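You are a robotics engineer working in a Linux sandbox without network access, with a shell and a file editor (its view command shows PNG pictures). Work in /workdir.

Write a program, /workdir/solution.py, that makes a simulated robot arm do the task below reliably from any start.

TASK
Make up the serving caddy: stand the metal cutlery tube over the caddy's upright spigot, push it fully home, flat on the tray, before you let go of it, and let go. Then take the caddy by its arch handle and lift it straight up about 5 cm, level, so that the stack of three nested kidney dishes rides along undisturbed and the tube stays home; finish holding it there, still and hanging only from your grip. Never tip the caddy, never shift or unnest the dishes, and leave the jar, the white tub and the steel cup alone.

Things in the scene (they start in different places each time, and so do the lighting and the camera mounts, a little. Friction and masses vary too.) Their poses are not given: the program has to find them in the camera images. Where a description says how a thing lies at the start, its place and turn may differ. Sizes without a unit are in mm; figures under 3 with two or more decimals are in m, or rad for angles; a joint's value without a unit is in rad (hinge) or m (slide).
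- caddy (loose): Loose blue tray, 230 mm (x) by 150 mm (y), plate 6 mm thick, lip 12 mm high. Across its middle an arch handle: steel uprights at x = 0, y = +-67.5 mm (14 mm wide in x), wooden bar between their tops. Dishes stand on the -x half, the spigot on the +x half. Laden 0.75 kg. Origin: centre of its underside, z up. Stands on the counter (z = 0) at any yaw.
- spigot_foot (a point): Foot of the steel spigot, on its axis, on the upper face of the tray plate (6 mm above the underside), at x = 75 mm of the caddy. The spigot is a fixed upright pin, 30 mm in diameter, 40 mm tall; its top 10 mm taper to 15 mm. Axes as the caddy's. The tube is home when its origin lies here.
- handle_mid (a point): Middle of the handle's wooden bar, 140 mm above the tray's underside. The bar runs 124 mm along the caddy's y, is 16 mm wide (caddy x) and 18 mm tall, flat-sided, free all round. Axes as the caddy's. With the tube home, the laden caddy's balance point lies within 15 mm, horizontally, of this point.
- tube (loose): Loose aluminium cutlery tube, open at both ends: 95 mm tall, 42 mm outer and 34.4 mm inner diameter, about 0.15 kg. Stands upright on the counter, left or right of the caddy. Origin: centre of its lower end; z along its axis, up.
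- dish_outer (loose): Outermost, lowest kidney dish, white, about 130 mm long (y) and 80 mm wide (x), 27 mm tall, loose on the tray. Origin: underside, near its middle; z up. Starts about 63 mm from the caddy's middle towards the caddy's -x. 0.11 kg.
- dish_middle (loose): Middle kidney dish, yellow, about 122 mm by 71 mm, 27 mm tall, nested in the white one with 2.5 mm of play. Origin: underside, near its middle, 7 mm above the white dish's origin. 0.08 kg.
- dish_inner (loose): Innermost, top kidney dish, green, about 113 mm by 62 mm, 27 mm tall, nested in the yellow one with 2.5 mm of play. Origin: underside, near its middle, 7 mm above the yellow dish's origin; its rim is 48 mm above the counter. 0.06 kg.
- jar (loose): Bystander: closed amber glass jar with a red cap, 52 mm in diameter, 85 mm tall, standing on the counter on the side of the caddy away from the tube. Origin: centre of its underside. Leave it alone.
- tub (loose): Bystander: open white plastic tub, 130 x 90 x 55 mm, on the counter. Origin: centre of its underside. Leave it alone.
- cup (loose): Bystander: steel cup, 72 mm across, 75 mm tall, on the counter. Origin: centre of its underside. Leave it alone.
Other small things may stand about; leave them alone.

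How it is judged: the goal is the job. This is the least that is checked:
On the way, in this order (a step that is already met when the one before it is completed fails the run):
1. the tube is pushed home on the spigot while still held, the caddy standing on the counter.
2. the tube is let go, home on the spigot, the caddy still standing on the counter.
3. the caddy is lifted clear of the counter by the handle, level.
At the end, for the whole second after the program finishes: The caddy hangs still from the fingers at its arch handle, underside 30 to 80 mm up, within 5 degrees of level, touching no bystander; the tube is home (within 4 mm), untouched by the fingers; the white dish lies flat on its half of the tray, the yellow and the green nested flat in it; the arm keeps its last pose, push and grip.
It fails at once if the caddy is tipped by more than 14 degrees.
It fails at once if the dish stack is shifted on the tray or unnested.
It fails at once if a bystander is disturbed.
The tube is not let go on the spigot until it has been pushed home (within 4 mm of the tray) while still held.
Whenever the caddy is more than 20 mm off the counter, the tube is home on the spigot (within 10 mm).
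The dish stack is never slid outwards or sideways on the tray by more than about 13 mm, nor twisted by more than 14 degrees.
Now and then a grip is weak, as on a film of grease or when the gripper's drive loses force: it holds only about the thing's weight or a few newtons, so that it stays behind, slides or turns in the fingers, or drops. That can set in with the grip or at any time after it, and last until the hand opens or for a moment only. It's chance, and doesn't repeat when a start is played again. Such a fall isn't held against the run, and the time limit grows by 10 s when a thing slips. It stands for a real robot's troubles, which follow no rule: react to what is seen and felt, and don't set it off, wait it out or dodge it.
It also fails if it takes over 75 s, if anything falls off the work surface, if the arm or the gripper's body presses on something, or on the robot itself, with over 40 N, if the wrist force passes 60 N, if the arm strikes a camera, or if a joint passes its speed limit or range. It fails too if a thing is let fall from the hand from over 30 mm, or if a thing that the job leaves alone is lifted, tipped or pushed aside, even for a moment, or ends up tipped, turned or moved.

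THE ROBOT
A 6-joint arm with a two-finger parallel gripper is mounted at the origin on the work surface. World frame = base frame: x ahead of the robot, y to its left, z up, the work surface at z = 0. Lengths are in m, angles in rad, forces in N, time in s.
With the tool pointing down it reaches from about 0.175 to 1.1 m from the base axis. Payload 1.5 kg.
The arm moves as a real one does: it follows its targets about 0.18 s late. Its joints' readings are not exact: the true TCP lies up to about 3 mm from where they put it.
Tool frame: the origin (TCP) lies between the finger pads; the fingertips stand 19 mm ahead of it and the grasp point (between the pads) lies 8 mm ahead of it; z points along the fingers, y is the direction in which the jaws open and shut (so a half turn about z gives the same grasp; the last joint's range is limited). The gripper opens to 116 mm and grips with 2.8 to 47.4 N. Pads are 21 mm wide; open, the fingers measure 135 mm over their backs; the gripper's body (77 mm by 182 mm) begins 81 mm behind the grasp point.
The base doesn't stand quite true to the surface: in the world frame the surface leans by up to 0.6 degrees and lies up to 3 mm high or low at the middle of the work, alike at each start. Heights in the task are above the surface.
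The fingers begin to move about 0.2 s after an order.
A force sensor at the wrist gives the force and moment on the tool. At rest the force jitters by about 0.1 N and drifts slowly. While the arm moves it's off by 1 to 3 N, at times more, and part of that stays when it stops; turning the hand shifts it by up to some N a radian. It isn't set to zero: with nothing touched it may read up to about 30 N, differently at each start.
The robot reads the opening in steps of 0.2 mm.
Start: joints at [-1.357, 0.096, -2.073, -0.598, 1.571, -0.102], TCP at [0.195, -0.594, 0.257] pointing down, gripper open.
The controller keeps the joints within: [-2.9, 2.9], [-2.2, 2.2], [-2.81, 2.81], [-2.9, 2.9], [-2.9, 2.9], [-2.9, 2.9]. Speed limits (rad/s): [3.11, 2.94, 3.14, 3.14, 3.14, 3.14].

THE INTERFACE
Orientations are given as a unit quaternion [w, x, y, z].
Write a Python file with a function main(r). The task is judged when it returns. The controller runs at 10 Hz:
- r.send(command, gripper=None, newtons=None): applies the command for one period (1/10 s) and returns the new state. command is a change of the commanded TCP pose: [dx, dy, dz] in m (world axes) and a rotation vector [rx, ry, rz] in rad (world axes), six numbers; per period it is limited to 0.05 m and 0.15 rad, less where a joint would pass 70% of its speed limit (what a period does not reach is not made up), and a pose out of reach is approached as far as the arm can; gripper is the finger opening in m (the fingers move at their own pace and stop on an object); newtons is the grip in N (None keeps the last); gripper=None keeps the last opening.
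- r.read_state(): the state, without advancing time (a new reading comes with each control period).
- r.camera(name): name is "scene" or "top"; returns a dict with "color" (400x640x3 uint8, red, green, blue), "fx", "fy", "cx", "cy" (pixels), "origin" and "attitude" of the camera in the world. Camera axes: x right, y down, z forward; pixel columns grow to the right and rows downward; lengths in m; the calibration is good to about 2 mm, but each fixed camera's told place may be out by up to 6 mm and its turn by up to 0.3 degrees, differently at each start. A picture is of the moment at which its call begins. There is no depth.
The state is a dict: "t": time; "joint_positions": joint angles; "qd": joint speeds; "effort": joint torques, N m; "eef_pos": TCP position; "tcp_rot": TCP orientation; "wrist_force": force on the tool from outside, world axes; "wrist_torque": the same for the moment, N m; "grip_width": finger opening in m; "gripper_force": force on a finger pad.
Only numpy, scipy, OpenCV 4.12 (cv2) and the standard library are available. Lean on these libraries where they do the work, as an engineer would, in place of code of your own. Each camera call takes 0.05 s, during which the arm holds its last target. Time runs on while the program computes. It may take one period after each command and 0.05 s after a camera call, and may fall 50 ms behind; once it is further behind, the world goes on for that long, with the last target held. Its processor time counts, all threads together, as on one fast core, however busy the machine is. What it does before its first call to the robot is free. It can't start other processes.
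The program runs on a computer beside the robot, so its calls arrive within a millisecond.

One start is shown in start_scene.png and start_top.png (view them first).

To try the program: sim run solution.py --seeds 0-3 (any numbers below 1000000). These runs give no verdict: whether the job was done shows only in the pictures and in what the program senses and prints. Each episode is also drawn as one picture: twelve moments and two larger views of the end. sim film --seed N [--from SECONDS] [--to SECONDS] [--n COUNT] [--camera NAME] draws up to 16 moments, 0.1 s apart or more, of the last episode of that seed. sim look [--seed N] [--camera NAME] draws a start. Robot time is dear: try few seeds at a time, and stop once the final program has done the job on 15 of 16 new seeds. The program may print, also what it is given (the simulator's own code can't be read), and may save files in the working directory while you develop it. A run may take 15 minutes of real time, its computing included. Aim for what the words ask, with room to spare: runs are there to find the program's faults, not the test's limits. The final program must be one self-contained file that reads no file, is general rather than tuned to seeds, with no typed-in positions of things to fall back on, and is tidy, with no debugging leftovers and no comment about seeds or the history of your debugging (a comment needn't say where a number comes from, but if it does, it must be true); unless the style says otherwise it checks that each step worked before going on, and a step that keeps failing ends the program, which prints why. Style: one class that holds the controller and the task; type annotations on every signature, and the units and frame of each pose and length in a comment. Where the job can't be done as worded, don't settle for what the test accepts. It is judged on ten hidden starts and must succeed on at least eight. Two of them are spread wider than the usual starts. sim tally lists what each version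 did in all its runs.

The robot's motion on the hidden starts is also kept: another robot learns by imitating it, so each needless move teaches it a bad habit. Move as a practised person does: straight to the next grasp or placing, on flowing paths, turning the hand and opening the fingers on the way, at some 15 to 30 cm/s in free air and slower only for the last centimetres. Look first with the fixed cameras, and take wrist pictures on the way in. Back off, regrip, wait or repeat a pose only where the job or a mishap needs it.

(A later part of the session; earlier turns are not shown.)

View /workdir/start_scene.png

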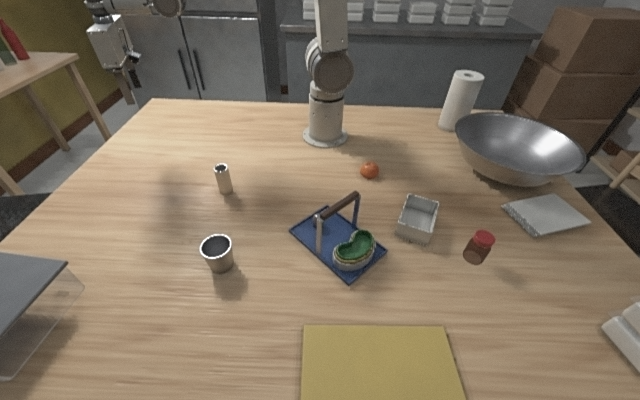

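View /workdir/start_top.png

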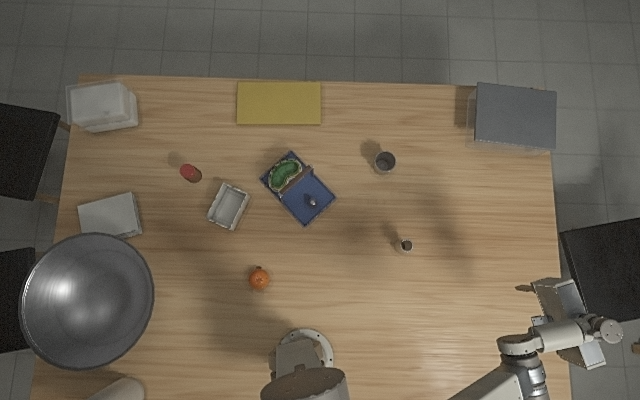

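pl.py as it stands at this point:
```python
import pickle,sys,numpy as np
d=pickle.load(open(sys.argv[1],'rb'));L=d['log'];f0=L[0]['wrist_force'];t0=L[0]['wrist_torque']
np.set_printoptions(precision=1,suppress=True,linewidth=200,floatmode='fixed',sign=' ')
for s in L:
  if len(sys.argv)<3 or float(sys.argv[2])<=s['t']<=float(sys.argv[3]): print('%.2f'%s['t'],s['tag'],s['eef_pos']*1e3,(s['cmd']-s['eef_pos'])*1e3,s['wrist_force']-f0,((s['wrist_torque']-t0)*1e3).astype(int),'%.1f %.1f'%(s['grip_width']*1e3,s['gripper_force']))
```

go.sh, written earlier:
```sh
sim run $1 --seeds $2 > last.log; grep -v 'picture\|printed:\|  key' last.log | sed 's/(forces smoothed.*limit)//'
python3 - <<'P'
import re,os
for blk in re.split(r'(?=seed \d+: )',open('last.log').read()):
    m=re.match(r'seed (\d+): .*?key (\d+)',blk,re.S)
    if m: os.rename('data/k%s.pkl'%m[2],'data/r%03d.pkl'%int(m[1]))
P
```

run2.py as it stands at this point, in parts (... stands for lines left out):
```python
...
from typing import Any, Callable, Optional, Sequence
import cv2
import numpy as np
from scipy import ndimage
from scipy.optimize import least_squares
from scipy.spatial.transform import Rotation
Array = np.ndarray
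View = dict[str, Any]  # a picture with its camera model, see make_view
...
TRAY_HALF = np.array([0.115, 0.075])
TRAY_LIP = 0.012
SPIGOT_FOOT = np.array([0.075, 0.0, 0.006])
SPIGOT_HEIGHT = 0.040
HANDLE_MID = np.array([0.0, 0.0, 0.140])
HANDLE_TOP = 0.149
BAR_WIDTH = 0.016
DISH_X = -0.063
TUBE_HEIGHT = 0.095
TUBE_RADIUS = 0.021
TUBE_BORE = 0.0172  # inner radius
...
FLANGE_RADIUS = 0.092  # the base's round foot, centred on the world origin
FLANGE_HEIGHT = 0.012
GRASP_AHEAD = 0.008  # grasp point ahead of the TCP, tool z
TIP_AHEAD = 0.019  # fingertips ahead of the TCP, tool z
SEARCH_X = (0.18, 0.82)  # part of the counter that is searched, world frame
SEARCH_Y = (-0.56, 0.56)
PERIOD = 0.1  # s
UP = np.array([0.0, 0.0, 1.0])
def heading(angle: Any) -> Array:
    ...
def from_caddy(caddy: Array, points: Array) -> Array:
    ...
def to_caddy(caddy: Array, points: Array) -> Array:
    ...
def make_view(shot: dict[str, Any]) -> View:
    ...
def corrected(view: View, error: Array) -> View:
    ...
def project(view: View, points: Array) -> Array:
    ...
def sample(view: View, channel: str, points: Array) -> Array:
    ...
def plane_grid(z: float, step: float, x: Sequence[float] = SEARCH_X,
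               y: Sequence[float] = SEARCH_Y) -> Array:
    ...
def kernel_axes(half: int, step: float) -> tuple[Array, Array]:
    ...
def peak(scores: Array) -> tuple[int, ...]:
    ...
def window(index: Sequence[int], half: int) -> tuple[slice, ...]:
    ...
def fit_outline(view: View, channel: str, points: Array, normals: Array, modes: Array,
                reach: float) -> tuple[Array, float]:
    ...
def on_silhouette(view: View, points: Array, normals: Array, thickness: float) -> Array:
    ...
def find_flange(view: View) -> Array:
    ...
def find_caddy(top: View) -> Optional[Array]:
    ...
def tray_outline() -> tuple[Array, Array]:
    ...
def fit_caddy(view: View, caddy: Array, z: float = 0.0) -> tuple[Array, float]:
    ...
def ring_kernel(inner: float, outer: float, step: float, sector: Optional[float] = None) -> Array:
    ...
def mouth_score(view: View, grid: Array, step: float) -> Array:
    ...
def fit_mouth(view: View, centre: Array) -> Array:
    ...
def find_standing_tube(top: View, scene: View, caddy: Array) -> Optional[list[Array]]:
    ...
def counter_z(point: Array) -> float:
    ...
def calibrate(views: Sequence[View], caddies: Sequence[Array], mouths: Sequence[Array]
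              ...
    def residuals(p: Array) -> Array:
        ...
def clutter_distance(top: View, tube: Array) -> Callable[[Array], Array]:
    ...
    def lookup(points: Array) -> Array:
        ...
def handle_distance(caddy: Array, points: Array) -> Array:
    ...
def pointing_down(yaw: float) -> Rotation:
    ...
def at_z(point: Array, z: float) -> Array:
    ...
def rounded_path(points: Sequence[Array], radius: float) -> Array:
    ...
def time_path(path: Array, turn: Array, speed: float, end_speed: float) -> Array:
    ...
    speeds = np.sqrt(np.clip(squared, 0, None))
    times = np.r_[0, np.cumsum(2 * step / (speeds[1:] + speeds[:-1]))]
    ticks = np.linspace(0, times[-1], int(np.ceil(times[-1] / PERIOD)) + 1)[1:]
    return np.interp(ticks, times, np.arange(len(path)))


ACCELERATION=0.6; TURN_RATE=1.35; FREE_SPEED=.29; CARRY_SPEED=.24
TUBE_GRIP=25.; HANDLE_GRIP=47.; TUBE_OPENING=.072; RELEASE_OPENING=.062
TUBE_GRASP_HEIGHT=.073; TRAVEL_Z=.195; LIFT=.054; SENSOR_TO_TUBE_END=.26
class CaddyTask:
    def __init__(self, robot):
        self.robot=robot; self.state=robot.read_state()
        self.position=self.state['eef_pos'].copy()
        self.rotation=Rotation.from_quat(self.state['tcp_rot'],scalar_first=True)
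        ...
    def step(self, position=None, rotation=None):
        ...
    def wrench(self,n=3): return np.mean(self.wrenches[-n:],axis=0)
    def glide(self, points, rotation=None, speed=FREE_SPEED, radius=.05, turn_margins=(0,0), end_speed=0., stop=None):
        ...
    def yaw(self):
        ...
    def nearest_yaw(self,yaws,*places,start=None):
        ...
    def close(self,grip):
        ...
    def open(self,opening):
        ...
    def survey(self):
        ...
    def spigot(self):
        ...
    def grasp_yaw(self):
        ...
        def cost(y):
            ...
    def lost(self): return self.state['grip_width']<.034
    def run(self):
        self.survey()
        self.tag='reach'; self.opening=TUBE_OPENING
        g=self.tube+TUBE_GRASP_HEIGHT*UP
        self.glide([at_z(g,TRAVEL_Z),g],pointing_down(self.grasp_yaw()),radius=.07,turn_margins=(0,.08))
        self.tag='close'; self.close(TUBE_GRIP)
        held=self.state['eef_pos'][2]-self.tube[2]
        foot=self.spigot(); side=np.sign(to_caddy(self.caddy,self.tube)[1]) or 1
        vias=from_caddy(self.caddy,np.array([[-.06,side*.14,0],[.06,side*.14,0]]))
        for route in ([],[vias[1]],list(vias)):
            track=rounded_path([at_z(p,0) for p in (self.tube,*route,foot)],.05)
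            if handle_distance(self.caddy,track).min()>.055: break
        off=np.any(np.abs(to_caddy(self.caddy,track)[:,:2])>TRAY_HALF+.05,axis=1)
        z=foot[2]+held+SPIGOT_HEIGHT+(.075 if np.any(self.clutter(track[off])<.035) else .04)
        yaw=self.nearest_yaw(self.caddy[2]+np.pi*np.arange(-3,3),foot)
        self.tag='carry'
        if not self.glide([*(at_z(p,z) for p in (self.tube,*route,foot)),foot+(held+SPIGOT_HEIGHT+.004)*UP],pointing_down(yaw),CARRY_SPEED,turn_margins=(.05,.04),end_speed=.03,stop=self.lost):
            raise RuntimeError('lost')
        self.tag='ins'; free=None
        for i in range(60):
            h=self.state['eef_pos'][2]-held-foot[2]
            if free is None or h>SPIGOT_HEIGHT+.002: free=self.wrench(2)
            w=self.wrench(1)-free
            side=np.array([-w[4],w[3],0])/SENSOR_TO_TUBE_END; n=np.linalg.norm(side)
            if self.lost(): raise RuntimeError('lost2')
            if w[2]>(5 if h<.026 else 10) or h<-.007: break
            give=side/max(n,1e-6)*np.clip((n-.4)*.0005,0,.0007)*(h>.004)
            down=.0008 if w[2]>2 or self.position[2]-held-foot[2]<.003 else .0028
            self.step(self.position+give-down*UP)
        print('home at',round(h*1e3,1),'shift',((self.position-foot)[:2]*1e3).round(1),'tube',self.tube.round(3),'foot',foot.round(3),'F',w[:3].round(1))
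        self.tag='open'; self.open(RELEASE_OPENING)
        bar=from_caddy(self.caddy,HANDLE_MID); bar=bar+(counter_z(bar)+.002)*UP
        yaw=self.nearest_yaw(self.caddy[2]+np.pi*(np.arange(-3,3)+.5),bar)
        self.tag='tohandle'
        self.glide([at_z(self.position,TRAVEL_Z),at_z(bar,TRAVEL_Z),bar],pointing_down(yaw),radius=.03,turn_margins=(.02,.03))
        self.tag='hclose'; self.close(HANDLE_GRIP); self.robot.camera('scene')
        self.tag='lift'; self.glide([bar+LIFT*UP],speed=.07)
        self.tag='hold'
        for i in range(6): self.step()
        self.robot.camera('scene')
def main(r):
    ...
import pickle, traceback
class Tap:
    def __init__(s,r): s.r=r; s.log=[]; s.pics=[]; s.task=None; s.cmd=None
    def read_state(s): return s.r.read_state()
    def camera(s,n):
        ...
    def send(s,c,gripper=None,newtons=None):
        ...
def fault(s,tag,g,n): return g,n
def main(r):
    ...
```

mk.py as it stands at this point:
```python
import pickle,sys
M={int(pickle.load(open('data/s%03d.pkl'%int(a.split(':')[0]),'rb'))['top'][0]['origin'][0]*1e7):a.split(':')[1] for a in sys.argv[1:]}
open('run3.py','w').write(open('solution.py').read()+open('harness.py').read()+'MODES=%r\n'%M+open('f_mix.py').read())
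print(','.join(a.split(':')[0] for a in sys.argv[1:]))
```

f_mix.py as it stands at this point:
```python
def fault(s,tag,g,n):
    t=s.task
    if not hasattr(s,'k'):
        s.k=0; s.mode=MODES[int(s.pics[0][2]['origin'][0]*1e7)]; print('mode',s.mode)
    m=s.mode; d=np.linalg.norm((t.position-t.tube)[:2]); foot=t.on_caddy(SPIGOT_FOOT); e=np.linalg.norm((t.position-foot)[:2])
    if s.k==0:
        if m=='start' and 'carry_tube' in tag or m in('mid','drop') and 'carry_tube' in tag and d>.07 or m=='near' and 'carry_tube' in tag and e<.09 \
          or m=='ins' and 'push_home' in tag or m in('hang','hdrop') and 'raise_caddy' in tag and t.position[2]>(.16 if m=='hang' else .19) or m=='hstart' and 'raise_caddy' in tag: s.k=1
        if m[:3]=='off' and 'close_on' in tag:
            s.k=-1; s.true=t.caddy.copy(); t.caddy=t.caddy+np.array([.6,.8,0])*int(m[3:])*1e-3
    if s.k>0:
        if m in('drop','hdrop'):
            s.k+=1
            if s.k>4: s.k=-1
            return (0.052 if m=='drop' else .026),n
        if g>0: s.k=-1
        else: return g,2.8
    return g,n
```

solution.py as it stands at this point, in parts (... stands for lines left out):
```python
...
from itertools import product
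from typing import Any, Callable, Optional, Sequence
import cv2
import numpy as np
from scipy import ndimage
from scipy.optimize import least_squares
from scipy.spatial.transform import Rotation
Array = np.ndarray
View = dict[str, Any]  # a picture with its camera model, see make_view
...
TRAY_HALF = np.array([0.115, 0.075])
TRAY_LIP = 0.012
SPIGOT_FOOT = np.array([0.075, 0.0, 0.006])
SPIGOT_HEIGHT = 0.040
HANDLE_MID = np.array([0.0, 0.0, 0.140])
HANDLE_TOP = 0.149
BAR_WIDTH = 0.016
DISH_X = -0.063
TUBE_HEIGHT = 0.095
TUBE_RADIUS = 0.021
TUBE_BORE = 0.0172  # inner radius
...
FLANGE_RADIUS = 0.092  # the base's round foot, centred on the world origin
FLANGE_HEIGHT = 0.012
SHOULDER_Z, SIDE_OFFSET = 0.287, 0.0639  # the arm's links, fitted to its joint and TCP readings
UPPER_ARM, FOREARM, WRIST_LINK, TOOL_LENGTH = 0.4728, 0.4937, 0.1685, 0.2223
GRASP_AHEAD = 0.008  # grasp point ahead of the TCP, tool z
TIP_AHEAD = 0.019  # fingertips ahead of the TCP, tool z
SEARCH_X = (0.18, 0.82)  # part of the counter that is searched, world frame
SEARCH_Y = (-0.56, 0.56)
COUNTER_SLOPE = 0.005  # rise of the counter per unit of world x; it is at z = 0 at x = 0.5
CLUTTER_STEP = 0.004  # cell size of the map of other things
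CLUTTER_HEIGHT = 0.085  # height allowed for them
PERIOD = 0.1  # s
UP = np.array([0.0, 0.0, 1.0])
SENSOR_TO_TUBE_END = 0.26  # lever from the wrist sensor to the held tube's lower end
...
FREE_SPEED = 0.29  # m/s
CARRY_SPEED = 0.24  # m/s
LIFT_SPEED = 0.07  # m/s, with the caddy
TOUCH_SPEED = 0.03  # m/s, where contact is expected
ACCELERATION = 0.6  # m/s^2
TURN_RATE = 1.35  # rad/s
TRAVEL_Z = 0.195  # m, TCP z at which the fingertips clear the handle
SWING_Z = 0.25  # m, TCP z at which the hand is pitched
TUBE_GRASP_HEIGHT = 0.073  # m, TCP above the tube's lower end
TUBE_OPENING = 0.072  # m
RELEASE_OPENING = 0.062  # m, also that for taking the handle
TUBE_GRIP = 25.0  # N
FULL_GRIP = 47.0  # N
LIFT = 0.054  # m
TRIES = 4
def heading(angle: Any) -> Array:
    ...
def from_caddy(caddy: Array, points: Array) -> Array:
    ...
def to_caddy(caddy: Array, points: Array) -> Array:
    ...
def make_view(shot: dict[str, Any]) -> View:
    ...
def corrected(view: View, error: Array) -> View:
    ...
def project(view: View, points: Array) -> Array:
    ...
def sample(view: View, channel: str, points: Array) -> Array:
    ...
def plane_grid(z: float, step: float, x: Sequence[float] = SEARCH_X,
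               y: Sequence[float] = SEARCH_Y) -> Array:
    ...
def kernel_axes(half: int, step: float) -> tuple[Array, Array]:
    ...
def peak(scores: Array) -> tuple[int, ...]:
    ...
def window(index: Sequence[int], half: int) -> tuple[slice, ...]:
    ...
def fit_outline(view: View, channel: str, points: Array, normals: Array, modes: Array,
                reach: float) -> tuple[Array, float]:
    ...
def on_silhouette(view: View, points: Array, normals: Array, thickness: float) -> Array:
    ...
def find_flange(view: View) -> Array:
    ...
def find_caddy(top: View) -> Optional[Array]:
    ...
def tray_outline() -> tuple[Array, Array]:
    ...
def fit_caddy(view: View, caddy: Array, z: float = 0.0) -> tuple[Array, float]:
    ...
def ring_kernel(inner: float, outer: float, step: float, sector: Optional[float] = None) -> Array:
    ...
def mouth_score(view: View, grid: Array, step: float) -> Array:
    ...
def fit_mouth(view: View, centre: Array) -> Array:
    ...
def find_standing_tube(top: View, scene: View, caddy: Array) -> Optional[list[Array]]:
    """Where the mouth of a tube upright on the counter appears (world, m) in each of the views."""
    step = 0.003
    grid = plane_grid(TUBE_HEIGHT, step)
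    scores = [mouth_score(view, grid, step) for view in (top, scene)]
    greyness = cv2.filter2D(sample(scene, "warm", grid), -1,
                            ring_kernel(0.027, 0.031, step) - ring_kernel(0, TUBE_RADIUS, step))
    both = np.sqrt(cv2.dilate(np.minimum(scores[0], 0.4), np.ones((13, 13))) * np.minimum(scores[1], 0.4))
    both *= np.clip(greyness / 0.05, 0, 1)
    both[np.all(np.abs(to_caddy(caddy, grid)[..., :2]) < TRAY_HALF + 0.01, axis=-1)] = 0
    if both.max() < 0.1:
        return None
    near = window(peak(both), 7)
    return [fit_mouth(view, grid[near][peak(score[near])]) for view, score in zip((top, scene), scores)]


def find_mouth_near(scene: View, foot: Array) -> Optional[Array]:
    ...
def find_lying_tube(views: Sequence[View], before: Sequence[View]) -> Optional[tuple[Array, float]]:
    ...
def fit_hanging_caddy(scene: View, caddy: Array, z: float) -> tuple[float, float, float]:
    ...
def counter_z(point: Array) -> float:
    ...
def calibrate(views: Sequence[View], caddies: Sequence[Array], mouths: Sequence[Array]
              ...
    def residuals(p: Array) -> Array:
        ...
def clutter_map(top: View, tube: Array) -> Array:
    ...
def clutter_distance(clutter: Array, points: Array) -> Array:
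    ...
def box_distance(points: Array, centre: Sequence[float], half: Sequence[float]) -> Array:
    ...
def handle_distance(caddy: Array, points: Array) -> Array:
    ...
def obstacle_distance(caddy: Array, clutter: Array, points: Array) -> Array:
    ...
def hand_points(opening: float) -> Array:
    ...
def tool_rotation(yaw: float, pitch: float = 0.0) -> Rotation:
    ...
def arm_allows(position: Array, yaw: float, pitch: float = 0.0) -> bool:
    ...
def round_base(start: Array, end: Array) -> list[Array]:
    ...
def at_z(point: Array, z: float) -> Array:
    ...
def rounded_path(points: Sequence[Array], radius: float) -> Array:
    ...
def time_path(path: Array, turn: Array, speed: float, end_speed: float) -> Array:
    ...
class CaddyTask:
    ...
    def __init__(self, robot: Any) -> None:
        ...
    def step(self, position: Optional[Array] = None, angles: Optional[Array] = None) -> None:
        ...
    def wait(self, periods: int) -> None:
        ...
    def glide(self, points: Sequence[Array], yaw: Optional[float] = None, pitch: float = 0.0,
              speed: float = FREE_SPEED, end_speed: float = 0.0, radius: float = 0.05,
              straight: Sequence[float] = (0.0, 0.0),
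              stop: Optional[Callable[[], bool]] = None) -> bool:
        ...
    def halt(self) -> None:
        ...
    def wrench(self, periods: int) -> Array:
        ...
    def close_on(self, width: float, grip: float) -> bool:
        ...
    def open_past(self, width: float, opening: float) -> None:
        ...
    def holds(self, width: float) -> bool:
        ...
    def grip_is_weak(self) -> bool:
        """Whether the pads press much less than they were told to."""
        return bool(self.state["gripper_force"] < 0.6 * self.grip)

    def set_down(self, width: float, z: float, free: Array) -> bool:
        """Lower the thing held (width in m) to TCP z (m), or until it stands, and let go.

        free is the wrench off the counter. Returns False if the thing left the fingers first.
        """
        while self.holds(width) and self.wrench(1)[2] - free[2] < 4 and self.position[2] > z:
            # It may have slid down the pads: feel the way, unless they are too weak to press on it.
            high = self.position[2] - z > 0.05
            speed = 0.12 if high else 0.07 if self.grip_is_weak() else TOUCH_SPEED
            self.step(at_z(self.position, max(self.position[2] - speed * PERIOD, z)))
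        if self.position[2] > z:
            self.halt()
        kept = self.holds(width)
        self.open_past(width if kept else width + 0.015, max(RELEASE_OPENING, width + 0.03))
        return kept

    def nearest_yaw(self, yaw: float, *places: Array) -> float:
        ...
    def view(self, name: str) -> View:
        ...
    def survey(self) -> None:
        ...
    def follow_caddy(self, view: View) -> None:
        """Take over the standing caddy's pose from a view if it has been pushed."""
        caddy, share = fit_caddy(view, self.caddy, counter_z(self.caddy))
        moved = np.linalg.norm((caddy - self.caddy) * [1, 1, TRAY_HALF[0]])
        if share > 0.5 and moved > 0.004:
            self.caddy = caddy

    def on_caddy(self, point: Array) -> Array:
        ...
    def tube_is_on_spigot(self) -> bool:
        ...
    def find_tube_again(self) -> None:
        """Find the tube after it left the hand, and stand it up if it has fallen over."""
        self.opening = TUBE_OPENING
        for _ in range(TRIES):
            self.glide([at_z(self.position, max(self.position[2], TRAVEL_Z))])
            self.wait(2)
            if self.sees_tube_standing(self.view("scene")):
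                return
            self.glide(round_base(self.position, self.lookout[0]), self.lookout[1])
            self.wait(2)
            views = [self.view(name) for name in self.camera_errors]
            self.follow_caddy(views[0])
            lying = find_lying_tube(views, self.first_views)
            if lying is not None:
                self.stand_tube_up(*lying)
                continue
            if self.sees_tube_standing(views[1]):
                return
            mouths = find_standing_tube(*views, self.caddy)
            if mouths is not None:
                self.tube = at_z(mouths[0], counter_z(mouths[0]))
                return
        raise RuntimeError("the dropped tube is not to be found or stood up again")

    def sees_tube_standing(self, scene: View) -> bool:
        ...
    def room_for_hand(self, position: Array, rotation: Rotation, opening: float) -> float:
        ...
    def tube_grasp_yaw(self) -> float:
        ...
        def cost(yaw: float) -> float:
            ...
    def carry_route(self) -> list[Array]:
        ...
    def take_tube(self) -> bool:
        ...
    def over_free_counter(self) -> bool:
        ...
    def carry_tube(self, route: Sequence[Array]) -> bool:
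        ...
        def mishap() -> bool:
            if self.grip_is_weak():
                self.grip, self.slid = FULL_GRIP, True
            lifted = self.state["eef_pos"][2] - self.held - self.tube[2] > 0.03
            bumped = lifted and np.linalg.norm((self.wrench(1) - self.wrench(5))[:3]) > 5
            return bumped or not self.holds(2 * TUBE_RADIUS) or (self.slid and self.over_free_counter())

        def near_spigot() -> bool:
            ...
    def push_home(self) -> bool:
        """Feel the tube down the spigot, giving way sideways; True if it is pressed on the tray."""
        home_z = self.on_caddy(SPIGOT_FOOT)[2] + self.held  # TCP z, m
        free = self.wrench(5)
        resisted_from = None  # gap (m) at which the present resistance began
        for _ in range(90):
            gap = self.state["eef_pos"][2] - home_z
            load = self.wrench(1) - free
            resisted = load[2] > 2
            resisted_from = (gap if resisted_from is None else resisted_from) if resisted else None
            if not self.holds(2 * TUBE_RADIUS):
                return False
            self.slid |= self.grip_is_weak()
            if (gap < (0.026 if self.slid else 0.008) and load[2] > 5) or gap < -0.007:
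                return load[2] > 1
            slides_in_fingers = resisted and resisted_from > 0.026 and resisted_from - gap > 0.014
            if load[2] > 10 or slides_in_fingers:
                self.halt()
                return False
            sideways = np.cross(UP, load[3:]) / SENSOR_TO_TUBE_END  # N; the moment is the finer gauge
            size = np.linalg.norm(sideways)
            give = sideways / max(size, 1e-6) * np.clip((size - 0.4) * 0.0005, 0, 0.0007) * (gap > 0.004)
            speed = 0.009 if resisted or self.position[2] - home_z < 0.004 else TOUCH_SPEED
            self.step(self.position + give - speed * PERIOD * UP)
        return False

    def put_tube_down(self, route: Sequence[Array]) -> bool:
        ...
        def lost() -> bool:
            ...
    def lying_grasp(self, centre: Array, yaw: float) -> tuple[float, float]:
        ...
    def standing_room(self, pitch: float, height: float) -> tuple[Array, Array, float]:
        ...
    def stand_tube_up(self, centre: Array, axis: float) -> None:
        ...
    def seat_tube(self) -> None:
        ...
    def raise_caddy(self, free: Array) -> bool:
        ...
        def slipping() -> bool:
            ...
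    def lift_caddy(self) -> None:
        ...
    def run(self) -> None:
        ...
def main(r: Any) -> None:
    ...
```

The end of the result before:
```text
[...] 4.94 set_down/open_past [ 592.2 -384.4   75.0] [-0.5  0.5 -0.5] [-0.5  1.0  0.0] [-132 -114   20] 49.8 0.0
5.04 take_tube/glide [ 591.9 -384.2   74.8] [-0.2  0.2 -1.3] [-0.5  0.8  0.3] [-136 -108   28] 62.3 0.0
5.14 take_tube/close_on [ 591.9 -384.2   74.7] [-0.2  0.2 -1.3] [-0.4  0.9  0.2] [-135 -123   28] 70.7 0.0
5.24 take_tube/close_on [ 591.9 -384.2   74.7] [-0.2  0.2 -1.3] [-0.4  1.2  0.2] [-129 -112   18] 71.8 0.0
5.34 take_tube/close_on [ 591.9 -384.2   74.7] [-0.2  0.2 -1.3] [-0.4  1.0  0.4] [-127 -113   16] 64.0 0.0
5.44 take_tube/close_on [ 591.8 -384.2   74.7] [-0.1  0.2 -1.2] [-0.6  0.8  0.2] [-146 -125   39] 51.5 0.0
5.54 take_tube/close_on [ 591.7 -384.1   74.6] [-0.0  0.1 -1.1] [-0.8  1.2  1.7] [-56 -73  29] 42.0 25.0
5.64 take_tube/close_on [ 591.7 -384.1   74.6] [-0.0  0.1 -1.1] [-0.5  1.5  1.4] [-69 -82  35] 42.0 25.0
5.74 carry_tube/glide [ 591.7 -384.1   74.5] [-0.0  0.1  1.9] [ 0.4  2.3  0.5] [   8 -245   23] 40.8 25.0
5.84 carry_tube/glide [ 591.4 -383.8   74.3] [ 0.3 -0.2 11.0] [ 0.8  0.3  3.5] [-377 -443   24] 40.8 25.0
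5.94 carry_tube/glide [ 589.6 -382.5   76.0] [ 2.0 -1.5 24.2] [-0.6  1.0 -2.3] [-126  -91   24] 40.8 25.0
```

```bash
cd /workdir; python3 - <<'E'
def rep(s,a,b):
    assert s.count(a)==1,(a,s.count(a)); return s.replace(a,b)
def body(s,start,end,new):
    i=s.index(start); j=s.index(end,i); return s[:i]+new+s[j:]
s=open('solution.py').read()
s=rep(s,"< 0.6 * self.grip","< 0.8 * self.grip")
s=rep(s,"""            if self.grip_is_weak():
                self.grip, self.slid = FULL_GRIP, True
""","            self.slid |= self.grip_is_weak()\n")
s=s.replace("FULL_GRIP","HANDLE_GRIP")
s=rep(s,"0.07 if self.grip_is_weak() else TOUCH_SPEED","0.07 if self.grip_is_weak() else 0.02")
s=rep(s,'''            if self.sees_tube_standing(self.view("scene")):
''','''            scene = self.view("scene")
            self.follow_caddy(scene)
            if self.sees_tube_standing(scene):
''')
s=rep(s,"moved > 0.004","moved > 0.005")
s=body(s,'    greyness = cv2.filter2D(sample(scene, "warm"',"    both = np.sqrt",'''    warm = sample(scene, "warm", grid)
    greyness = np.median(warm) - cv2.filter2D(warm, -1, ring_kernel(0, 0.014, step))
''')
s=rep(s,"np.clip(greyness / 0.05, 0, 1)","np.clip((greyness - 0.03) / 0.06, 0, 1)")
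open('solution.py','w').write(s)
E
cat > t2.py <<'E'
import pickle
src=open('solution.py').read().replace("    if both.max() < 0.1:","    b=both.copy();b[window(peak(b),10)]=0;print('%.2f %.2f grey %.2f'%(both.max(),b.max(),greyness[peak(both)]),grid[peak(both)][:2].round(2),grid[peak(b)][:2].round(2))\n    if both.max() < 0.1:")
exec(src)
for s in range(24):
    d=pickle.load(open('data/s%03d.pkl'%s,'rb'));V=[make_view(d[n][1]) for n in ('top','scene')]
    find_standing_tube(*V,fit_caddy(V[0],find_caddy(V[0]))[0])
E
python3 t2.py
sed -i "s/or m=='ins' and/or m in('ins','idrop') and/; s/if m in('drop','hdrop'):/if m in('drop','hdrop','idrop'):/; s/0.052 if m=='drop' else .026/0.052 if m!='hdrop' else .026/" f_mix.py
bash go.sh run3.py $(python3 mk.py 1:mid 3:mid 19:off16 20:idrop 22:hstart)
```

```text
0.37 0.09 grey 0.12 [0.56 0.24] [0.56 0.33]
0.33 0.09 grey 0.11 [ 0.46 -0.39] [0.64 0.31]
0.39 0.20 grey 0.16 [ 0.53 -0.28] [0.65 0.38]
0.40 0.12 grey 0.13 [0.38 0.36] [0.56 0.38]
0.40 0.06 grey 0.09 [ 0.39 -0.2 ] [0.52 0.5 ]
0.40 0.11 grey 0.12 [0.36 0.31] [0.6  0.25]
0.40 0.12 grey 0.09 [0.39 0.21] [0.52 0.37]
0.31 0.08 grey 0.11 [0.39 0.23] [0.66 0.27]
0.34 0.06 grey 0.14 [ 0.59 -0.38] [ 0.63 -0.27]
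0.34 0.12 grey 0.10 [ 0.35 -0.31] [0.68 0.27]
0.30 0.08 grey 0.15 [0.47 0.37] [0.65 0.27]
0.28 0.08 grey 0.15 [0.55 0.2 ] [0.6  0.36]
0.32 0.11 grey 0.14 [0.37 0.32] [0.6  0.22]
0.40 0.10 grey 0.15 [ 0.42 -0.2 ] [0.56 0.32]
0.40 0.09 grey 0.12 [ 0.53 -0.19] [0.57 0.32]
0.36 0.10 grey 0.12 [0.41 0.24] [0.6  0.23]
0.40 0.08 grey 0.14 [ 0.59 -0.25] [ 0.65 -0.1 ]
0.40 0.08 grey 0.16 [0.49 0.27] [0.59 0.38]
0.33 0.14 grey 0.09 [0.39 0.33] [0.53 0.33]
0.34 0.11 grey 0.18 [0.53 0.25] [0.54 0.33]
0.40 0.10 grey 0.13 [ 0.5  -0.33] [0.61 0.32]
0.33 0.06 grey 0.13 [ 0.48 -0.32] [ 0.65 -0.34]
0.24 0.10 grey 0.14 [ 0.45 -0.25] [0.58 0.39]
0.23 0.08 grey 0.15 [0.44 0.33] [0.54 0.42]
seed 1: ran (18.66 s, 0.61 s of it while the program computed)
  peaks : {'wrist_N': 30.9, 'joint_speed': 0.41}
    mode mid
    The tube slipped or did not go home; taking it afresh.
    The caddy hangs 54 mm up, 0.8 degrees from level.
seed 3: ran (21.32 s, 0.57 s of it while the program computed)
  peaks : {'wrist_N': 51.59, 'joint_speed': 0.42}
    mode mid
    The tube slipped or did not go home; taking it afresh.
    The caddy hangs 52 mm up, 0.1 degrees from level.
seed 19: ran (24.82 s, 0.78 s of it while the program computed)
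  peaks : {'wrist_N': 25.99, 'joint_speed': 0.48}
    mode off16
    The tube slipped or did not go home; taking it afresh.
    The caddy hangs 52 mm up, 0.7 degrees from level.
seed 20: ran (17.67 s, 0.62 s of it while the program computed)
  peaks : {'wrist_N': 32.55, 'joint_speed': 0.49}
    mode idrop
    The tube slipped or did not go home; taking it afresh.
    The tube slipped or did not go home; taking it afresh.
    The caddy hangs 49 mm up, 0.4 degrees from level.
seed 22: ran (19.04 s, 0.64 s of it while the program computed)
  peaks : {'wrist_N': 11.54, 'joint_speed': 0.47}
    mode hstart
    The caddy does not hang firmly; setting it down to take it afresh.
    The caddy does not hang firmly; setting it down to take it afresh.
    The caddy hangs 58 mm up, 1.7 degrees from level.
5 run
```

```bash
cd /workdir; python3 pl.py data/r003.pkl | grep -B3 -A1 set_down | cut -c1-170; python3 pl.py data/r020.pkl 5.5 12;  python3 pl.py data/r022.pkl 11 17.5 | grep -v 'lift_caddy/glide'; python3 pl.py data/r019.pkl | grep -A3 push_home | head -14
```

```text
6.62 carry_tube/glide [ 427.0  323.3  163.6] [ 35.0 -21.0  -2.1] [-0.5  0.9 -1.3] [ 34 -20 -55] 41.4 2.8
6.72 carry_tube/glide [ 446.3  311.7  164.1] [ 35.7 -21.2  -2.5] [-0.2  0.4 -2.2] [ 20  -7 -49] 41.4 2.8
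6.83 carry_tube/halt [ 464.9  300.5  164.0] [ 17.1 -10.0   0.1] [ 0.1 -0.6 -2.3] [ -42 -113  -44] 41.2 2.8
6.92 put_tube_down/set_down [ 476.5  293.8  164.2] [  5.5  -3.3 -12.1] [ 0.7 -0.4 -1.0] [  -8 -157  -51] 41.2 2.8
7.03 put_tube_down/set_down [ 479.5  291.2  158.9] [  2.5  -0.7 -18.9] [-0.8 -0.9 -2.4] [-27  24 -35] 41.2 2.8
7.12 put_tube_down/set_down [ 482.8  291.8  150.9] [ -0.8  -1.3 -22.8] [-0.1  0.0 -2.3] [ 23 -33 -38] 41.2 2.8
7.22 put_tube_down/set_down [ 484.8  292.5  140.2] [ -2.8  -2.0 -24.1] [ 0.4  0.3 -1.6] [ 23 -44 -60] 41.2 2.8
7.33 put_tube_down/set_down [ 483.9  291.8  127.2] [ -1.9  -1.3 -18.1] [-0.3 -0.5 -1.9] [ 12 -28 -56] 41.2 2.8
7.42 put_tube_down/set_down [ 482.5  290.9  116.1] [ -0.5  -0.4 -14.1] [-0.6  0.2 -2.3] [ 18  -8 -49] 41.2 2.8
7.53 put_tube_down/set_down [ 482.2  290.5  108.2] [ -0.2  -0.0 -13.1] [-0.1 -0.2 -2.2] [ 15  -6 -39] 41.2 2.8
7.62 put_tube_down/set_down [ 482.4  290.5  101.4] [ -0.5   0.1 -13.3] [-0.2  0.0 -2.0] [ 18 -22 -51] 41.2 2.8
7.72 put_tube_down/set_down [ 482.5  290.4   94.5] [ -0.5   0.1 -13.4] [-0.6 -0.5 -1.8] [ 25 -20 -57] 41.2 2.8
7.83 put_tube_down/set_down [ 482.4  290.3   87.3] [ -0.4   0.3 -13.2] [-0.7 -0.4 -1.6] [ 28 -24 -46] 41.2 2.8
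7.92 put_tube_down/set_down [ 482.2  290.1   80.2] [ -0.2   0.4 -10.6] [-0.7 -0.2 -1.6] [ 13 -34 -40] 41.2 2.8
8.03 set_down/open_past [ 485.9  291.8   78.7] [-3.9 -1.3 -9.1] [-10.9  -4.6  46.1] [-1063  2148  -106] 41.0 25.0
8.12 set_down/open_past [ 487.1  292.3   78.0] [-5.1 -1.8 -8.4] [-11.0  -6.8  51.3] [-1578  2065  -171] 40.8 25.0
8.22 set_down/open_past [ 484.2  291.0   73.3] [-2.2 -0.5 -3.7] [-0.2  0.2  0.6] [ 39 -27 -42] 49.0 0.0
8.32 set_down/open_past [ 483.5  290.7   71.4] [-1.5 -0.2 -1.8] [-0.3 -0.1 -0.1] [ 12 -31 -41] 61.5 0.0
8.43 seat_tube/open_past [ 482.9  290.4   70.9] [-0.9  0.1 -1.2] [-0.3 -0.4  0.0] [ 24 -15 -46] 70.5 0.0
5.53 carry_tube/glide [ 505.9 -324.1   87.0] [ 2.2 -1.3 31.6] [-0.2 -0.0 -1.9] [ 10 -11 -22] 40.8 25.0
5.62 carry_tube/glide [ 504.9 -323.3  102.5] [ 3.2 -2.1 39.4] [-0.3 -0.0 -1.4] [ 9  0  3] 40.8 25.0
5.72 carry_tube/glide [ 504.2 -322.7  121.6] [ 3.9 -1.0 40.3] [-0.6  0.1 -1.6] [ 12  13   0] 40.8 25.0
5.83 carry_tube/glide [ 504.5 -323.0  142.8] [  3.6   5.2  33.7] [ 0.3  0.3 -1.4] [ -4  -5 -21] 40.8 25.0
5.92 carry_tube/glide [ 503.9 -322.0  161.3] [  4.1  14.1  25.4] [ 0.3 -1.6 -1.2] [-59  10 -19] 40.8 25.0
6.03 carry_tube/glide [ 504.0 -316.5  175.7] [  4.0  22.8  17.3] [-0.8 -1.0 -1.5] [-25  35  -8] 40.8 25.0
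6.12 carry_tube/glide [ 507.1 -307.5  188.4] [  0.9  33.3   6.7] [ 0.3 -0.7 -1.0] [-65  -9  -6] 40.8 25.0
6.22 carry_tube/glide [ 509.2 -291.2  195.2] [-1.3 40.3 -0.1] [ 0.3 -0.6 -0.0] [-68  -8   4] 40.8 25.0
6.33 carry_tube/glide [ 508.7 -268.6  195.8] [-0.9 41.2 -0.7] [-0.2 -0.2 -0.8] [11 -5  8] 40.8 25.0
6.42 carry_tube/glide [ 508.1 -244.8  195.2] [-0.3 40.7 -0.2] [-0.1 -0.1 -1.3] [ 6 -2 18] 40.8 25.0
6.53 carry_tube/glide [ 507.9 -221.4  195.3] [-0.2 40.7 -0.2] [ 0.3 -0.2 -1.6] [12 -5 29] 40.8 25.0
6.62 carry_tube/glide [ 507.8 -198.1  195.3] [-0.1 40.8 -0.2] [ 0.1  0.4 -1.2] [  8  13  38] 40.8 25.0
6.72 carry_tube/glide [ 507.6 -174.7  195.2] [-0.0 40.8 -0.2] [-0.7  0.0 -1.4] [  3   4  31] 40.8 25.0
6.83 carry_tube/glide [ 507.5 -151.4  195.2] [ 0.1 40.8 -0.1] [-0.4  0.1 -1.5] [  5   5  51] 40.8 25.0
6.92 carry_tube/glide [ 507.3 -128.1  195.2] [ 0.1 40.9 -0.1] [-0.9 -0.6 -1.0] [-5  1 45] 40.8 25.0
7.03 carry_tube/glide [ 507.3 -104.8  195.2] [ 0.1 40.9 -0.2] [-0.4 -0.5 -0.2] [ -5 -15  59] 40.8 25.0
7.12 carry_tube/glide [507.2 -81.5 195.3] [ 0.1 41.0 -0.2] [-0.0 -0.5 -1.7] [  3 -15  63] 40.8 25.0
7.22 carry_tube/glide [507.2 -58.2 195.3] [ 0.1 41.1 -0.3] [ 0.7  0.1 -1.4] [-16   1  56] 40.8 25.0
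7.33 carry_tube/glide [507.1 -34.9 195.3] [ 0.1 40.9 -0.3] [-0.3 -0.5 -1.9] [-12  -7  73] 40.8 25.0
7.42 carry_tube/glide [507.0 -11.9 195.2] [ 0.2 36.4 -3.2] [ 0.4 -0.1 -1.0] [ 32 -12  91] 40.8 25.0
7.53 carry_tube/glide [ 506.1    8.9  194.2] [ 1.1 28.8 -9.3] [ 0.1 -0.2 -1.2] [ 38  19  74] 40.8 25.0
7.62 carry_tube/glide [ 506.4   25.7  192.0] [  0.8  21.0 -18.2] [ 0.1 -0.0 -0.9] [51 -2 72] 40.8 25.0
7.72 carry_tube/glide [ 507.4   38.0  184.3] [ -0.3  13.9 -26.0] [-0.3  0.4 -0.6] [48 -3 89] 40.8 25.0
7.83 carry_tube/glide [ 507.3   46.0  170.9] [ -0.2   6.8 -29.6] [-0.4  0.7 -0.7] [ 35  10  75] 40.8 25.0
7.92 carry_tube/glide [ 506.8   50.3  155.4] [  0.3   2.6 -25.5] [-1.0  0.5 -1.6] [20 -9 82] 40.8 25.0
8.03 carry_tube/glide [ 505.9   51.9  140.9] [  1.2   0.9 -16.9] [-0.1 -0.0 -1.6] [  1   0  83] 40.8 25.0
8.12 seat_tube/push_home [ 505.5   52.4  130.9] [ 1.6  0.5 -9.8] [-0.5 -0.2 -1.6] [-9  4 90] 40.8 25.0
8.22 seat_tube/push_home [ 506.2   52.4  125.5] [ 0.9  0.5 -7.4] [-0.2 -0.2 -1.2] [-12   7  80] 40.8 25.0
8.32 seat_tube/push_home [ 507.5   52.3  122.5] [-0.3  0.5 -7.4] [-0.5  0.1  0.5] [-2 12 79] 48.6 0.0
8.43 set_down/halt [ 507.5   52.3  119.6] [-0.3  0.5  2.9] [-0.2 -0.4 -0.0] [-2  6 74] 51.7 0.0
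8.53 set_down/open_past [ 507.3   52.3  119.3] [-0.2  0.5  3.1] [ 0.0 -0.2  0.1] [-11   0  81] 51.9 0.0
8.62 set_down/open_past [ 507.3   52.3  120.4] [-0.2  0.5  2.1] [-0.4 -0.2  0.3] [  0   1  71] 52.1 0.0
8.72 set_down/open_past [ 506.9   52.4  121.5] [ 0.3  0.5  1.0] [-0.7 -0.0  0.1] [15 -2 68] 60.1 0.0
8.82 set_down/open_past [ 506.8   52.4  122.3] [ 0.4  0.5  0.2] [-0.2 -0.3  0.4] [ 3 -3 79] 69.9 0.0
8.93 seat_tube/open_past [ 506.6   52.4  122.5] [ 0.5  0.5 -0.1] [-0.5 -0.4  0.2] [  1  14  75] 71.8 0.0
9.03 find_tube_again/glide [ 506.5   52.4  122.7] [ 0.7  0.5  2.8] [-0.2 -0.3  0.1] [ 0 -5 81] 72.0 0.0
9.12 find_tube_again/glide [ 505.7   52.4  123.8] [  1.4   0.4  10.5] [-0.1 -0.2 -0.5] [  1 -15  83] 72.0 0.0
9.22 find_tube_again/glide [ 503.9   52.4  127.9] [  3.2   0.4  21.2] [-0.3  0.2 -0.5] [  7  14  63] 72.0 0.0
9.32 find_tube_again/glide [ 503.2   52.4  137.9] [  3.9   0.4  30.4] [-0.5 -0.1 -0.2] [ 9 -9 84] 72.0 0.0
9.43 find_tube_again/glide [ 504.1   52.4  153.6] [  3.0   0.4  29.5] [-0.3  0.0  0.3] [ 15 -12  82] 72.0 0.0
9.53 find_tube_again/glide [ 505.2   52.4  170.3] [  1.9   0.4  21.7] [-0.3 -0.7  0.7] [-2 -9 80] 72.0 0.0
9.62 find_tube_again/glide [ 505.8   52.4  183.5] [  1.3   0.4  11.5] [-0.3 -0.3  0.5] [-4 -4 93] 72.0 0.0
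9.72 find_tube_again/wait [ 506.3   52.4  191.2] [ 0.9  0.5  3.8] [-0.3 -0.4  0.6] [  3   0  74] 72.0 0.0
9.82 find_tube_again/wait [ 506.5   52.4  193.9] [ 0.6  0.5  1.1] [-0.4  0.0  0.3] [-15   0  84] 72.0 0.0
9.97 take_tube/glide [ 506.5   52.4  194.2] [ 0.5 -0.2 -1.9] [-0.7 -0.2  0.3] [ 7 -5 86] 72.0 0.0
10.07 take_tube/glide [ 506.5   52.4  194.2] [  0.4  -0.6 -10.5] [-0.4 -0.2  0.1] [-9 25 85] 72.0 0.0
10.18 take_tube/glide [ 509.1   52.3  193.1] [ -2.4  -0.9 -23.7] [-0.9 -0.2  0.5] [-8 10 84] 72.0 0.0
10.28 take_tube/glide [ 512.2   52.2  185.0] [ -5.5  -1.0 -35.7] [ 0.2 -0.3  1.2] [ -3 -17  78] 72.0 0.0
10.38 take_tube/glide [ 512.1   52.2  168.4] [ -5.4  -1.0 -43.4] [ 0.1 -1.1  1.4] [  1  17  76] 72.0 0.0
10.47 take_tube/glide [ 511.9   52.2  147.4] [ -5.2  -1.0 -42.5] [-0.5 -0.8  0.7] [ 12  17  79] 72.0 0.0
10.57 take_tube/glide [ 511.2   52.3  125.4] [ -4.5  -1.0 -34.9] [-0.1 -0.3  0.5] [-1  0 80] 72.0 0.0
10.68 take_tube/glide [ 510.4   52.3  106.8] [ -3.7  -1.1 -24.9] [-0.6 -0.2 -0.5] [ 12   9  83] 72.0 0.0
10.78 take_tube/glide [ 509.8   52.3   93.6] [ -3.1  -1.1 -14.6] [ 0.0  0.1 -0.2] [-5 15 78] 72.0 0.0
10.88 take_tube/close_on [ 509.4   52.3   86.0] [-2.7 -1.1 -7.0] [-0.4 -0.4  0.1] [ -7 -10  78] 72.0 0.0
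10.97 take_tube/close_on [ 508.4   52.3   82.7] [-1.7 -1.1 -3.7] [-0.3 -0.2 -0.3] [  2  14  82] 72.0 0.0
11.07 take_tube/close_on [ 507.9   52.3   81.8] [-1.2 -1.1 -2.8] [-0.5 -0.5  0.2] [-8 22 79] 64.0 0.0
11.18 take_tube/close_on [ 507.7   52.3   81.4] [-1.0 -1.1 -2.4] [-0.5 -0.3  0.5] [-6 17 80] 51.5 0.0
11.28 take_tube/close_on [ 507.5   51.7   81.1] [-0.8 -0.5 -2.0] [-1.2  0.4  3.9] [ 223  153   83] 41.4 25.0
11.38 take_tube/close_on [ 507.7   51.4   81.1] [-1.0 -0.2 -2.0] [-3.9  2.0  8.9] [ 494  900   99] 41.4 25.0
11.47 seat_tube/wait [ 507.7   51.3   81.1] [-1.0 -0.1 -2.0] [-4.3  2.2  9.2] [ 563  921   92] 41.4 25.0
11.57 seat_tube/wait [ 507.7   51.3   81.1] [-1.0 -0.1 -2.0] [-4.4  2.0  9.0] [ 566  939  102] 41.4 25.0
11.68 seat_tube/push_home [ 507.8   51.3   81.1] [-1.1 -0.1 -2.9] [-2.9  1.7  6.5] [ 430  646   86] 41.4 25.0
11.78 seat_tube/push_home [ 508.1   51.3   81.0] [-1.4 -0.1 -3.8] [-5.6  1.4 13.7] [  349  1265   108] 41.4 25.0
11.88 seat_tube/push_home [ 508.7   51.2   81.0] [-2.0 -0.0 -4.6] [-7.9  1.2 21.9] [  232  1916   147] 41.4 25.0
11.97 seat_tube/open_past [ 509.4   51.2   80.9] [-2.7 -0.0 -4.6] [-10.1   0.8  29.3] [  167  2498   196] 41.4 25.0
11.14 lift_caddy/wait [ 586.9    5.8  148.3] [ 0.2 -2.2 -5.9] [ 0.5  0.0 -0.5] [-427   38   51] 61.9 0.0
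11.24 lift_caddy/wait [ 586.9    4.6  144.8] [ 0.2 -1.0 -2.3] [-0.1 -0.2 -0.3] [-421   44   55] 61.9 0.0
11.34 lift_caddy/wait [ 587.4    3.9  144.3] [-0.3 -0.2 -1.9] [-0.1 -0.3  0.2] [-419   32   56] 53.9 0.0
11.44 lift_caddy/close_on [ 587.6    3.4  144.3] [-0.5  0.2 -1.9] [ 0.1 -0.1  0.1] [-418   35   52] 41.4 0.0
11.54 lift_caddy/close_on [ 587.5    3.3  144.0] [-0.4  0.4 -1.6] [ 0.3 -0.4  0.0] [-429   38   50] 28.3 0.0
11.64 lift_caddy/close_on [ 587.4    3.3  143.8] [-0.3  0.4 -1.3] [-1.7 -1.5  2.1] [-483  392  116] 15.8 45.3
11.74 lift_caddy/close_on [ 587.5    3.3  143.7] [-0.3  0.4 -1.3] [-2.6  0.2  4.4] [-302  592   84] 15.6 47.0
11.89 raise_caddy/glide [ 587.5    3.3  143.7] [-0.4  0.4  1.6] [-0.7  0.3  2.2] [-257  178   63] 16.0 2.8
11.99 lift_caddy/halt [ 587.5    3.3  143.7] [-0.4  0.4  0.0] [-0.8  0.6  2.2] [-261  169   76] 16.0 2.8
12.09 lift_caddy/set_down [ 587.5    3.3  143.7] [-0.4  0.4 -1.3] [-0.8  0.2  2.1] [-263  184   52] 16.0 2.8
12.19 set_down/open_past [ 587.5    3.3  143.7] [-0.3  0.4 -1.3] [-1.8  0.1  3.2] [-318  339   83] 15.6 47.0
12.29 set_down/open_past [ 587.5    3.3  143.7] [-0.3  0.4 -1.3] [-1.7 -0.1  3.1] [-323  355   79] 15.6 47.0
12.39 set_down/open_past [ 587.4    3.3  143.7] [-0.3  0.4 -1.3] [-0.2 -0.5  0.1] [-429   43   40] 23.8 0.0
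12.49 lift_caddy/wait [ 587.4    3.3  143.7] [-0.3  0.4 -1.3] [-0.1 -0.4  0.2] [-421   33   41] 36.3 0.0
12.59 lift_caddy/wait [ 587.4    3.3  143.7] [-0.3  0.4 -1.3] [ 0.2 -0.4  0.3] [-423   42   57] 49.2 0.0
12.74 lift_caddy/wait [ 587.4    3.3  143.7] [-0.3  0.4 -1.3] [ 0.1 -0.4  0.2] [-419   33   52] 61.3 0.0
12.84 lift_caddy/wait [ 587.4    3.3  143.7] [-0.3  0.4 -1.3] [-0.0 -0.5 -0.0] [-420   37   25] 61.9 0.0
12.94 lift_caddy/wait [ 587.4    3.3  143.7] [-0.3  0.4 -1.3] [ 0.1 -0.5  0.2] [-414   33   43] 53.9 0.0
13.04 lift_caddy/close_on [ 587.4    3.3  143.7] [-0.3  0.4 -1.3] [-0.0 -0.4  0.2] [-411   35   40] 41.4 0.0
13.14 lift_caddy/close_on [ 587.4    3.2  143.7] [-0.3  0.5 -1.3] [-0.3 -0.5  0.2] [-418   41   28] 28.3 0.0
13.24 lift_caddy/close_on [ 587.4    3.2  143.7] [-0.3  0.4 -1.3] [ 0.7  0.3  0.2] [-157   31   51] 15.8 45.3
13.34 lift_caddy/close_on [ 587.4    3.2  143.7] [-0.3  0.4 -1.3] [ 2.0  0.3  1.2] [-301 -398   56] 15.6 47.0
13.49 raise_caddy/glide [ 587.4    3.2  143.6] [-0.3  0.4  1.8] [ 1.5  0.3  2.7] [-274 -321   85] 15.6 47.0
13.59 raise_caddy/glide [ 587.4    3.2  143.6] [-0.3  0.4  8.6] [ 3.2  0.1  2.9] [-289 -558   82] 15.6 47.0
13.69 raise_caddy/glide [ 584.6    3.5  143.8] [  2.5   0.2  15.3] [ 0.2  0.2 -5.5] [-354  -96   48] 15.6 47.0
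13.79 raise_caddy/glide [ 582.8    3.7  148.7] [ 4.3 -0.1 17.3] [ 0.6  1.0 -5.2] [-132 -236   56] 15.8 47.0
13.89 raise_caddy/glide [ 582.2    3.8  156.2] [ 5.0 -0.1 16.7] [ 0.2  0.4 -3.7] [-199 -110   47] 15.8 47.0
13.99 raise_caddy/glide [ 583.3    3.5  164.9] [  3.8   0.2  14.9] [-0.4 -0.8 -3.7] [-555  200   60] 15.4 47.0
14.09 lift_caddy/halt [ 586.7    3.2  174.1] [ 0.5  0.5 -9.1] [ 0.4  0.2  0.5] [-394   36   38] 5.3 0.0
14.19 set_down/halt [ 588.0    3.0  175.5] [-0.9  0.6 -1.4] [-0.4 -0.1 -0.5] [-412   74   44] 0.6 0.0
14.29 set_down/open_past [ 588.0    3.0  175.3] [-0.9  0.6 -1.3] [-0.2 -0.2 -0.2] [-409   55   49] 0.4 0.0
14.39 set_down/open_past [ 588.0    3.0  175.3] [-0.9  0.6 -1.3] [-0.2 -0.4  0.0] [-428   41   43] 0.4 0.0
14.49 set_down/open_past [ 588.0    3.0  175.3] [-0.9  0.6 -1.2] [ 0.2 -0.2  0.4] [-409   31   44] 8.6 0.0
14.59 set_down/open_past [ 587.5    3.1  174.9] [-0.4  0.6 -0.8] [-0.1 -0.2 -0.0] [-414   41   51] 21.1 0.0
14.69 set_down/open_past [ 587.3    3.1  174.8] [-0.2  0.5 -0.7] [ 0.0 -0.2  0.1] [-425   48   47] 34.0 0.0
14.79 set_down/open_past [ 587.2    3.1  174.7] [-0.1  0.5 -0.7] [-0.3 -0.2  0.1] [-419   49   42] 47.1 0.0
14.89 lift_caddy/wait [ 587.2    3.1  174.7] [-0.1  0.5 -0.6] [-0.2 -0.4 -0.1] [-416   56   37] 59.0 0.0
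14.99 lift_caddy/wait [ 587.1    3.1  174.6] [-0.0  0.5 -0.6] [-0.0 -0.6  0.1] [-417   43   42] 61.7 0.0
15.64 lift_caddy/wait [ 587.4    3.2  146.4] [-0.3  0.5 -4.0] [-0.7 -0.1 -0.2] [-417   53   44] 61.9 0.0
15.74 lift_caddy/wait [ 587.0    3.2  143.7] [ 0.2  0.4 -1.3] [ 0.2 -0.5 -0.1] [-412   47   44] 61.9 0.0
15.84 lift_caddy/wait [ 587.4    3.2  143.8] [-0.3  0.5 -1.3] [ 0.1 -0.2  0.5] [-419   32   45] 53.9 0.0
15.94 lift_caddy/close_on [ 587.7    3.1  144.0] [-0.6  0.5 -1.5] [ 0.2 -0.3  0.3] [-409   37   49] 41.4 0.0
16.04 lift_caddy/close_on [ 587.8    3.1  144.0] [-0.7  0.5 -1.6] [-0.1 -0.4  0.1] [-414   47   33] 28.3 0.0
16.14 lift_caddy/close_on [ 587.8    3.1  144.0] [-0.7  0.5 -1.6] [ 2.7  0.4 -0.4] [-305 -496   86] 15.8 44.8
16.24 lift_caddy/close_on [ 587.8    3.1  144.0] [-0.7  0.5 -1.6] [-1.0  1.0  3.9] [-163  291   88] 15.6 47.0
16.39 raise_caddy/glide [ 587.8    3.1  144.0] [-0.7  0.5  1.3] [-1.0  1.0  4.0] [-176  257   95] 15.6 47.0
16.49 raise_caddy/glide [ 587.8    3.1  144.0] [-0.7  0.5  8.1] [-0.3  0.9  3.1] [-185  133   86] 15.6 47.0
16.59 raise_caddy/glide [ 585.2    3.3  144.2] [  1.9   0.3  14.9] [ 0.2 -0.0 -8.1] [-469 -291   44] 15.6 47.0
16.69 raise_caddy/glide [ 582.9    3.6  148.6] [  4.2   0.1  17.4] [-0.3  0.1 -8.3] [-456   59   41] 15.6 47.0
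16.79 raise_caddy/glide [ 582.0    3.7  155.8] [ 5.1 -0.0 17.1] [-0.2  0.3 -7.5] [-458   17   59] 15.6 47.0
16.89 raise_caddy/glide [ 582.8    3.6  164.3] [  4.3   0.1  15.5] [-0.2 -0.3 -8.3] [-432   36   54] 15.6 47.0
16.99 raise_caddy/glide [ 585.3    3.3  173.7] [  1.8   0.3  13.0] [ 0.2 -0.9 -7.7] [-440  -85   44] 15.6 47.0
17.09 raise_caddy/glide [ 586.6    3.2  181.9] [  0.5   0.5  11.6] [ 0.3 -0.5 -6.9] [-443  -65   51] 15.6 47.0
17.19 raise_caddy/glide [ 586.9    3.0  188.8] [ 0.2  0.6  7.6] [-0.0 -0.6 -7.4] [-456   18   50] 15.6 47.0
17.29 lift_caddy/raise_caddy [ 587.2    3.0  194.1] [-0.1  0.7  2.3] [-0.2 -0.7 -7.1] [-448   -6   39] 15.6 47.0
17.39 lift_caddy/raise_caddy [ 587.4    3.0  196.5] [-0.3  0.7 -0.1] [ 0.1 -0.2 -7.3] [-426  -39   46] 15.6 47.0
17.49 lift_caddy/raise_caddy [ 587.1    3.0  196.7] [ 0.0  0.6 -0.2] [-0.1 -0.3 -7.5] [-423   -7   53] 15.6 47.0
7.17 seat_tube/push_home [ 583.5  118.6  131.5] [-0.5 -1.2 -9.4] [-0.2  0.0 -2.1] [-41 -80 -98] 41.8 25.0
7.27 seat_tube/push_home [ 584.7  118.1  127.0] [-1.8 -0.7 -8.0] [ 0.2 -0.4 -2.2] [-10 -79 -95] 41.8 25.0
7.37 seat_tube/push_home [ 585.8  118.0  124.5] [-2.9 -0.6 -8.5] [-0.1  0.0 -2.0] [ -8 -68 -90] 41.8 25.0
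7.47 seat_tube/push_home [ 585.7  117.8  121.4] [-2.7 -0.4 -8.4] [ 0.4 -0.0 -1.6] [-19 -69 -94] 41.8 25.0
7.57 seat_tube/push_home [ 587.5  118.1  120.5] [ -4.5  -0.7 -10.4] [-3.3  3.2 18.6] [ 550 1085 -155] 41.8 25.0
7.67 push_home/halt [ 588.7  118.4  119.8] [-5.7 -1.0  0.6] [-3.4  3.9 26.0] [ 692 1308 -180] 41.8 25.1
7.77 put_tube_down/glide [ 588.4  118.3  120.1] [-5.5 -0.8  3.1] [-0.2  0.7 13.1] [  53  227 -115] 41.8 25.0
7.87 put_tube_down/glide [ 585.8  118.0  120.6] [-2.8 -0.6 10.9] [-0.1 -0.3 -2.3] [-40 -54 -93] 41.8 25.0
7.97 put_tube_down/glide [ 583.1  117.8  124.4] [-0.2 -0.3 20.9] [ 0.1 -0.3 -3.1] [-27 -64 -83] 41.8 25.0
--
17.12 seat_tube/push_home [ 573.9  105.9  132.0] [-0.3 -1.4 -9.5] [-0.4 -0.4 -2.5] [-39 -60 -78] 41.8 25.0
17.23 seat_tube/push_home [ 573.1  105.2  125.8] [ 0.5 -0.6 -6.3] [-0.2 -0.1 -2.1] [-25 -47 -85] 41.8 25.0
17.32 seat_tube/push_home [ 573.6  105.0  122.7] [ 0.1 -0.4 -6.2] [-0.1 -0.2 -2.4] [-18 -72 -97] 41.8 25.0
17.43 seat_tube/push_home [ 573.9  104.8  120.1] [-0.3 -0.3 -6.6] [-0.4  0.2 -2.1] [-16 -55 -99] 41.8 25.0
```

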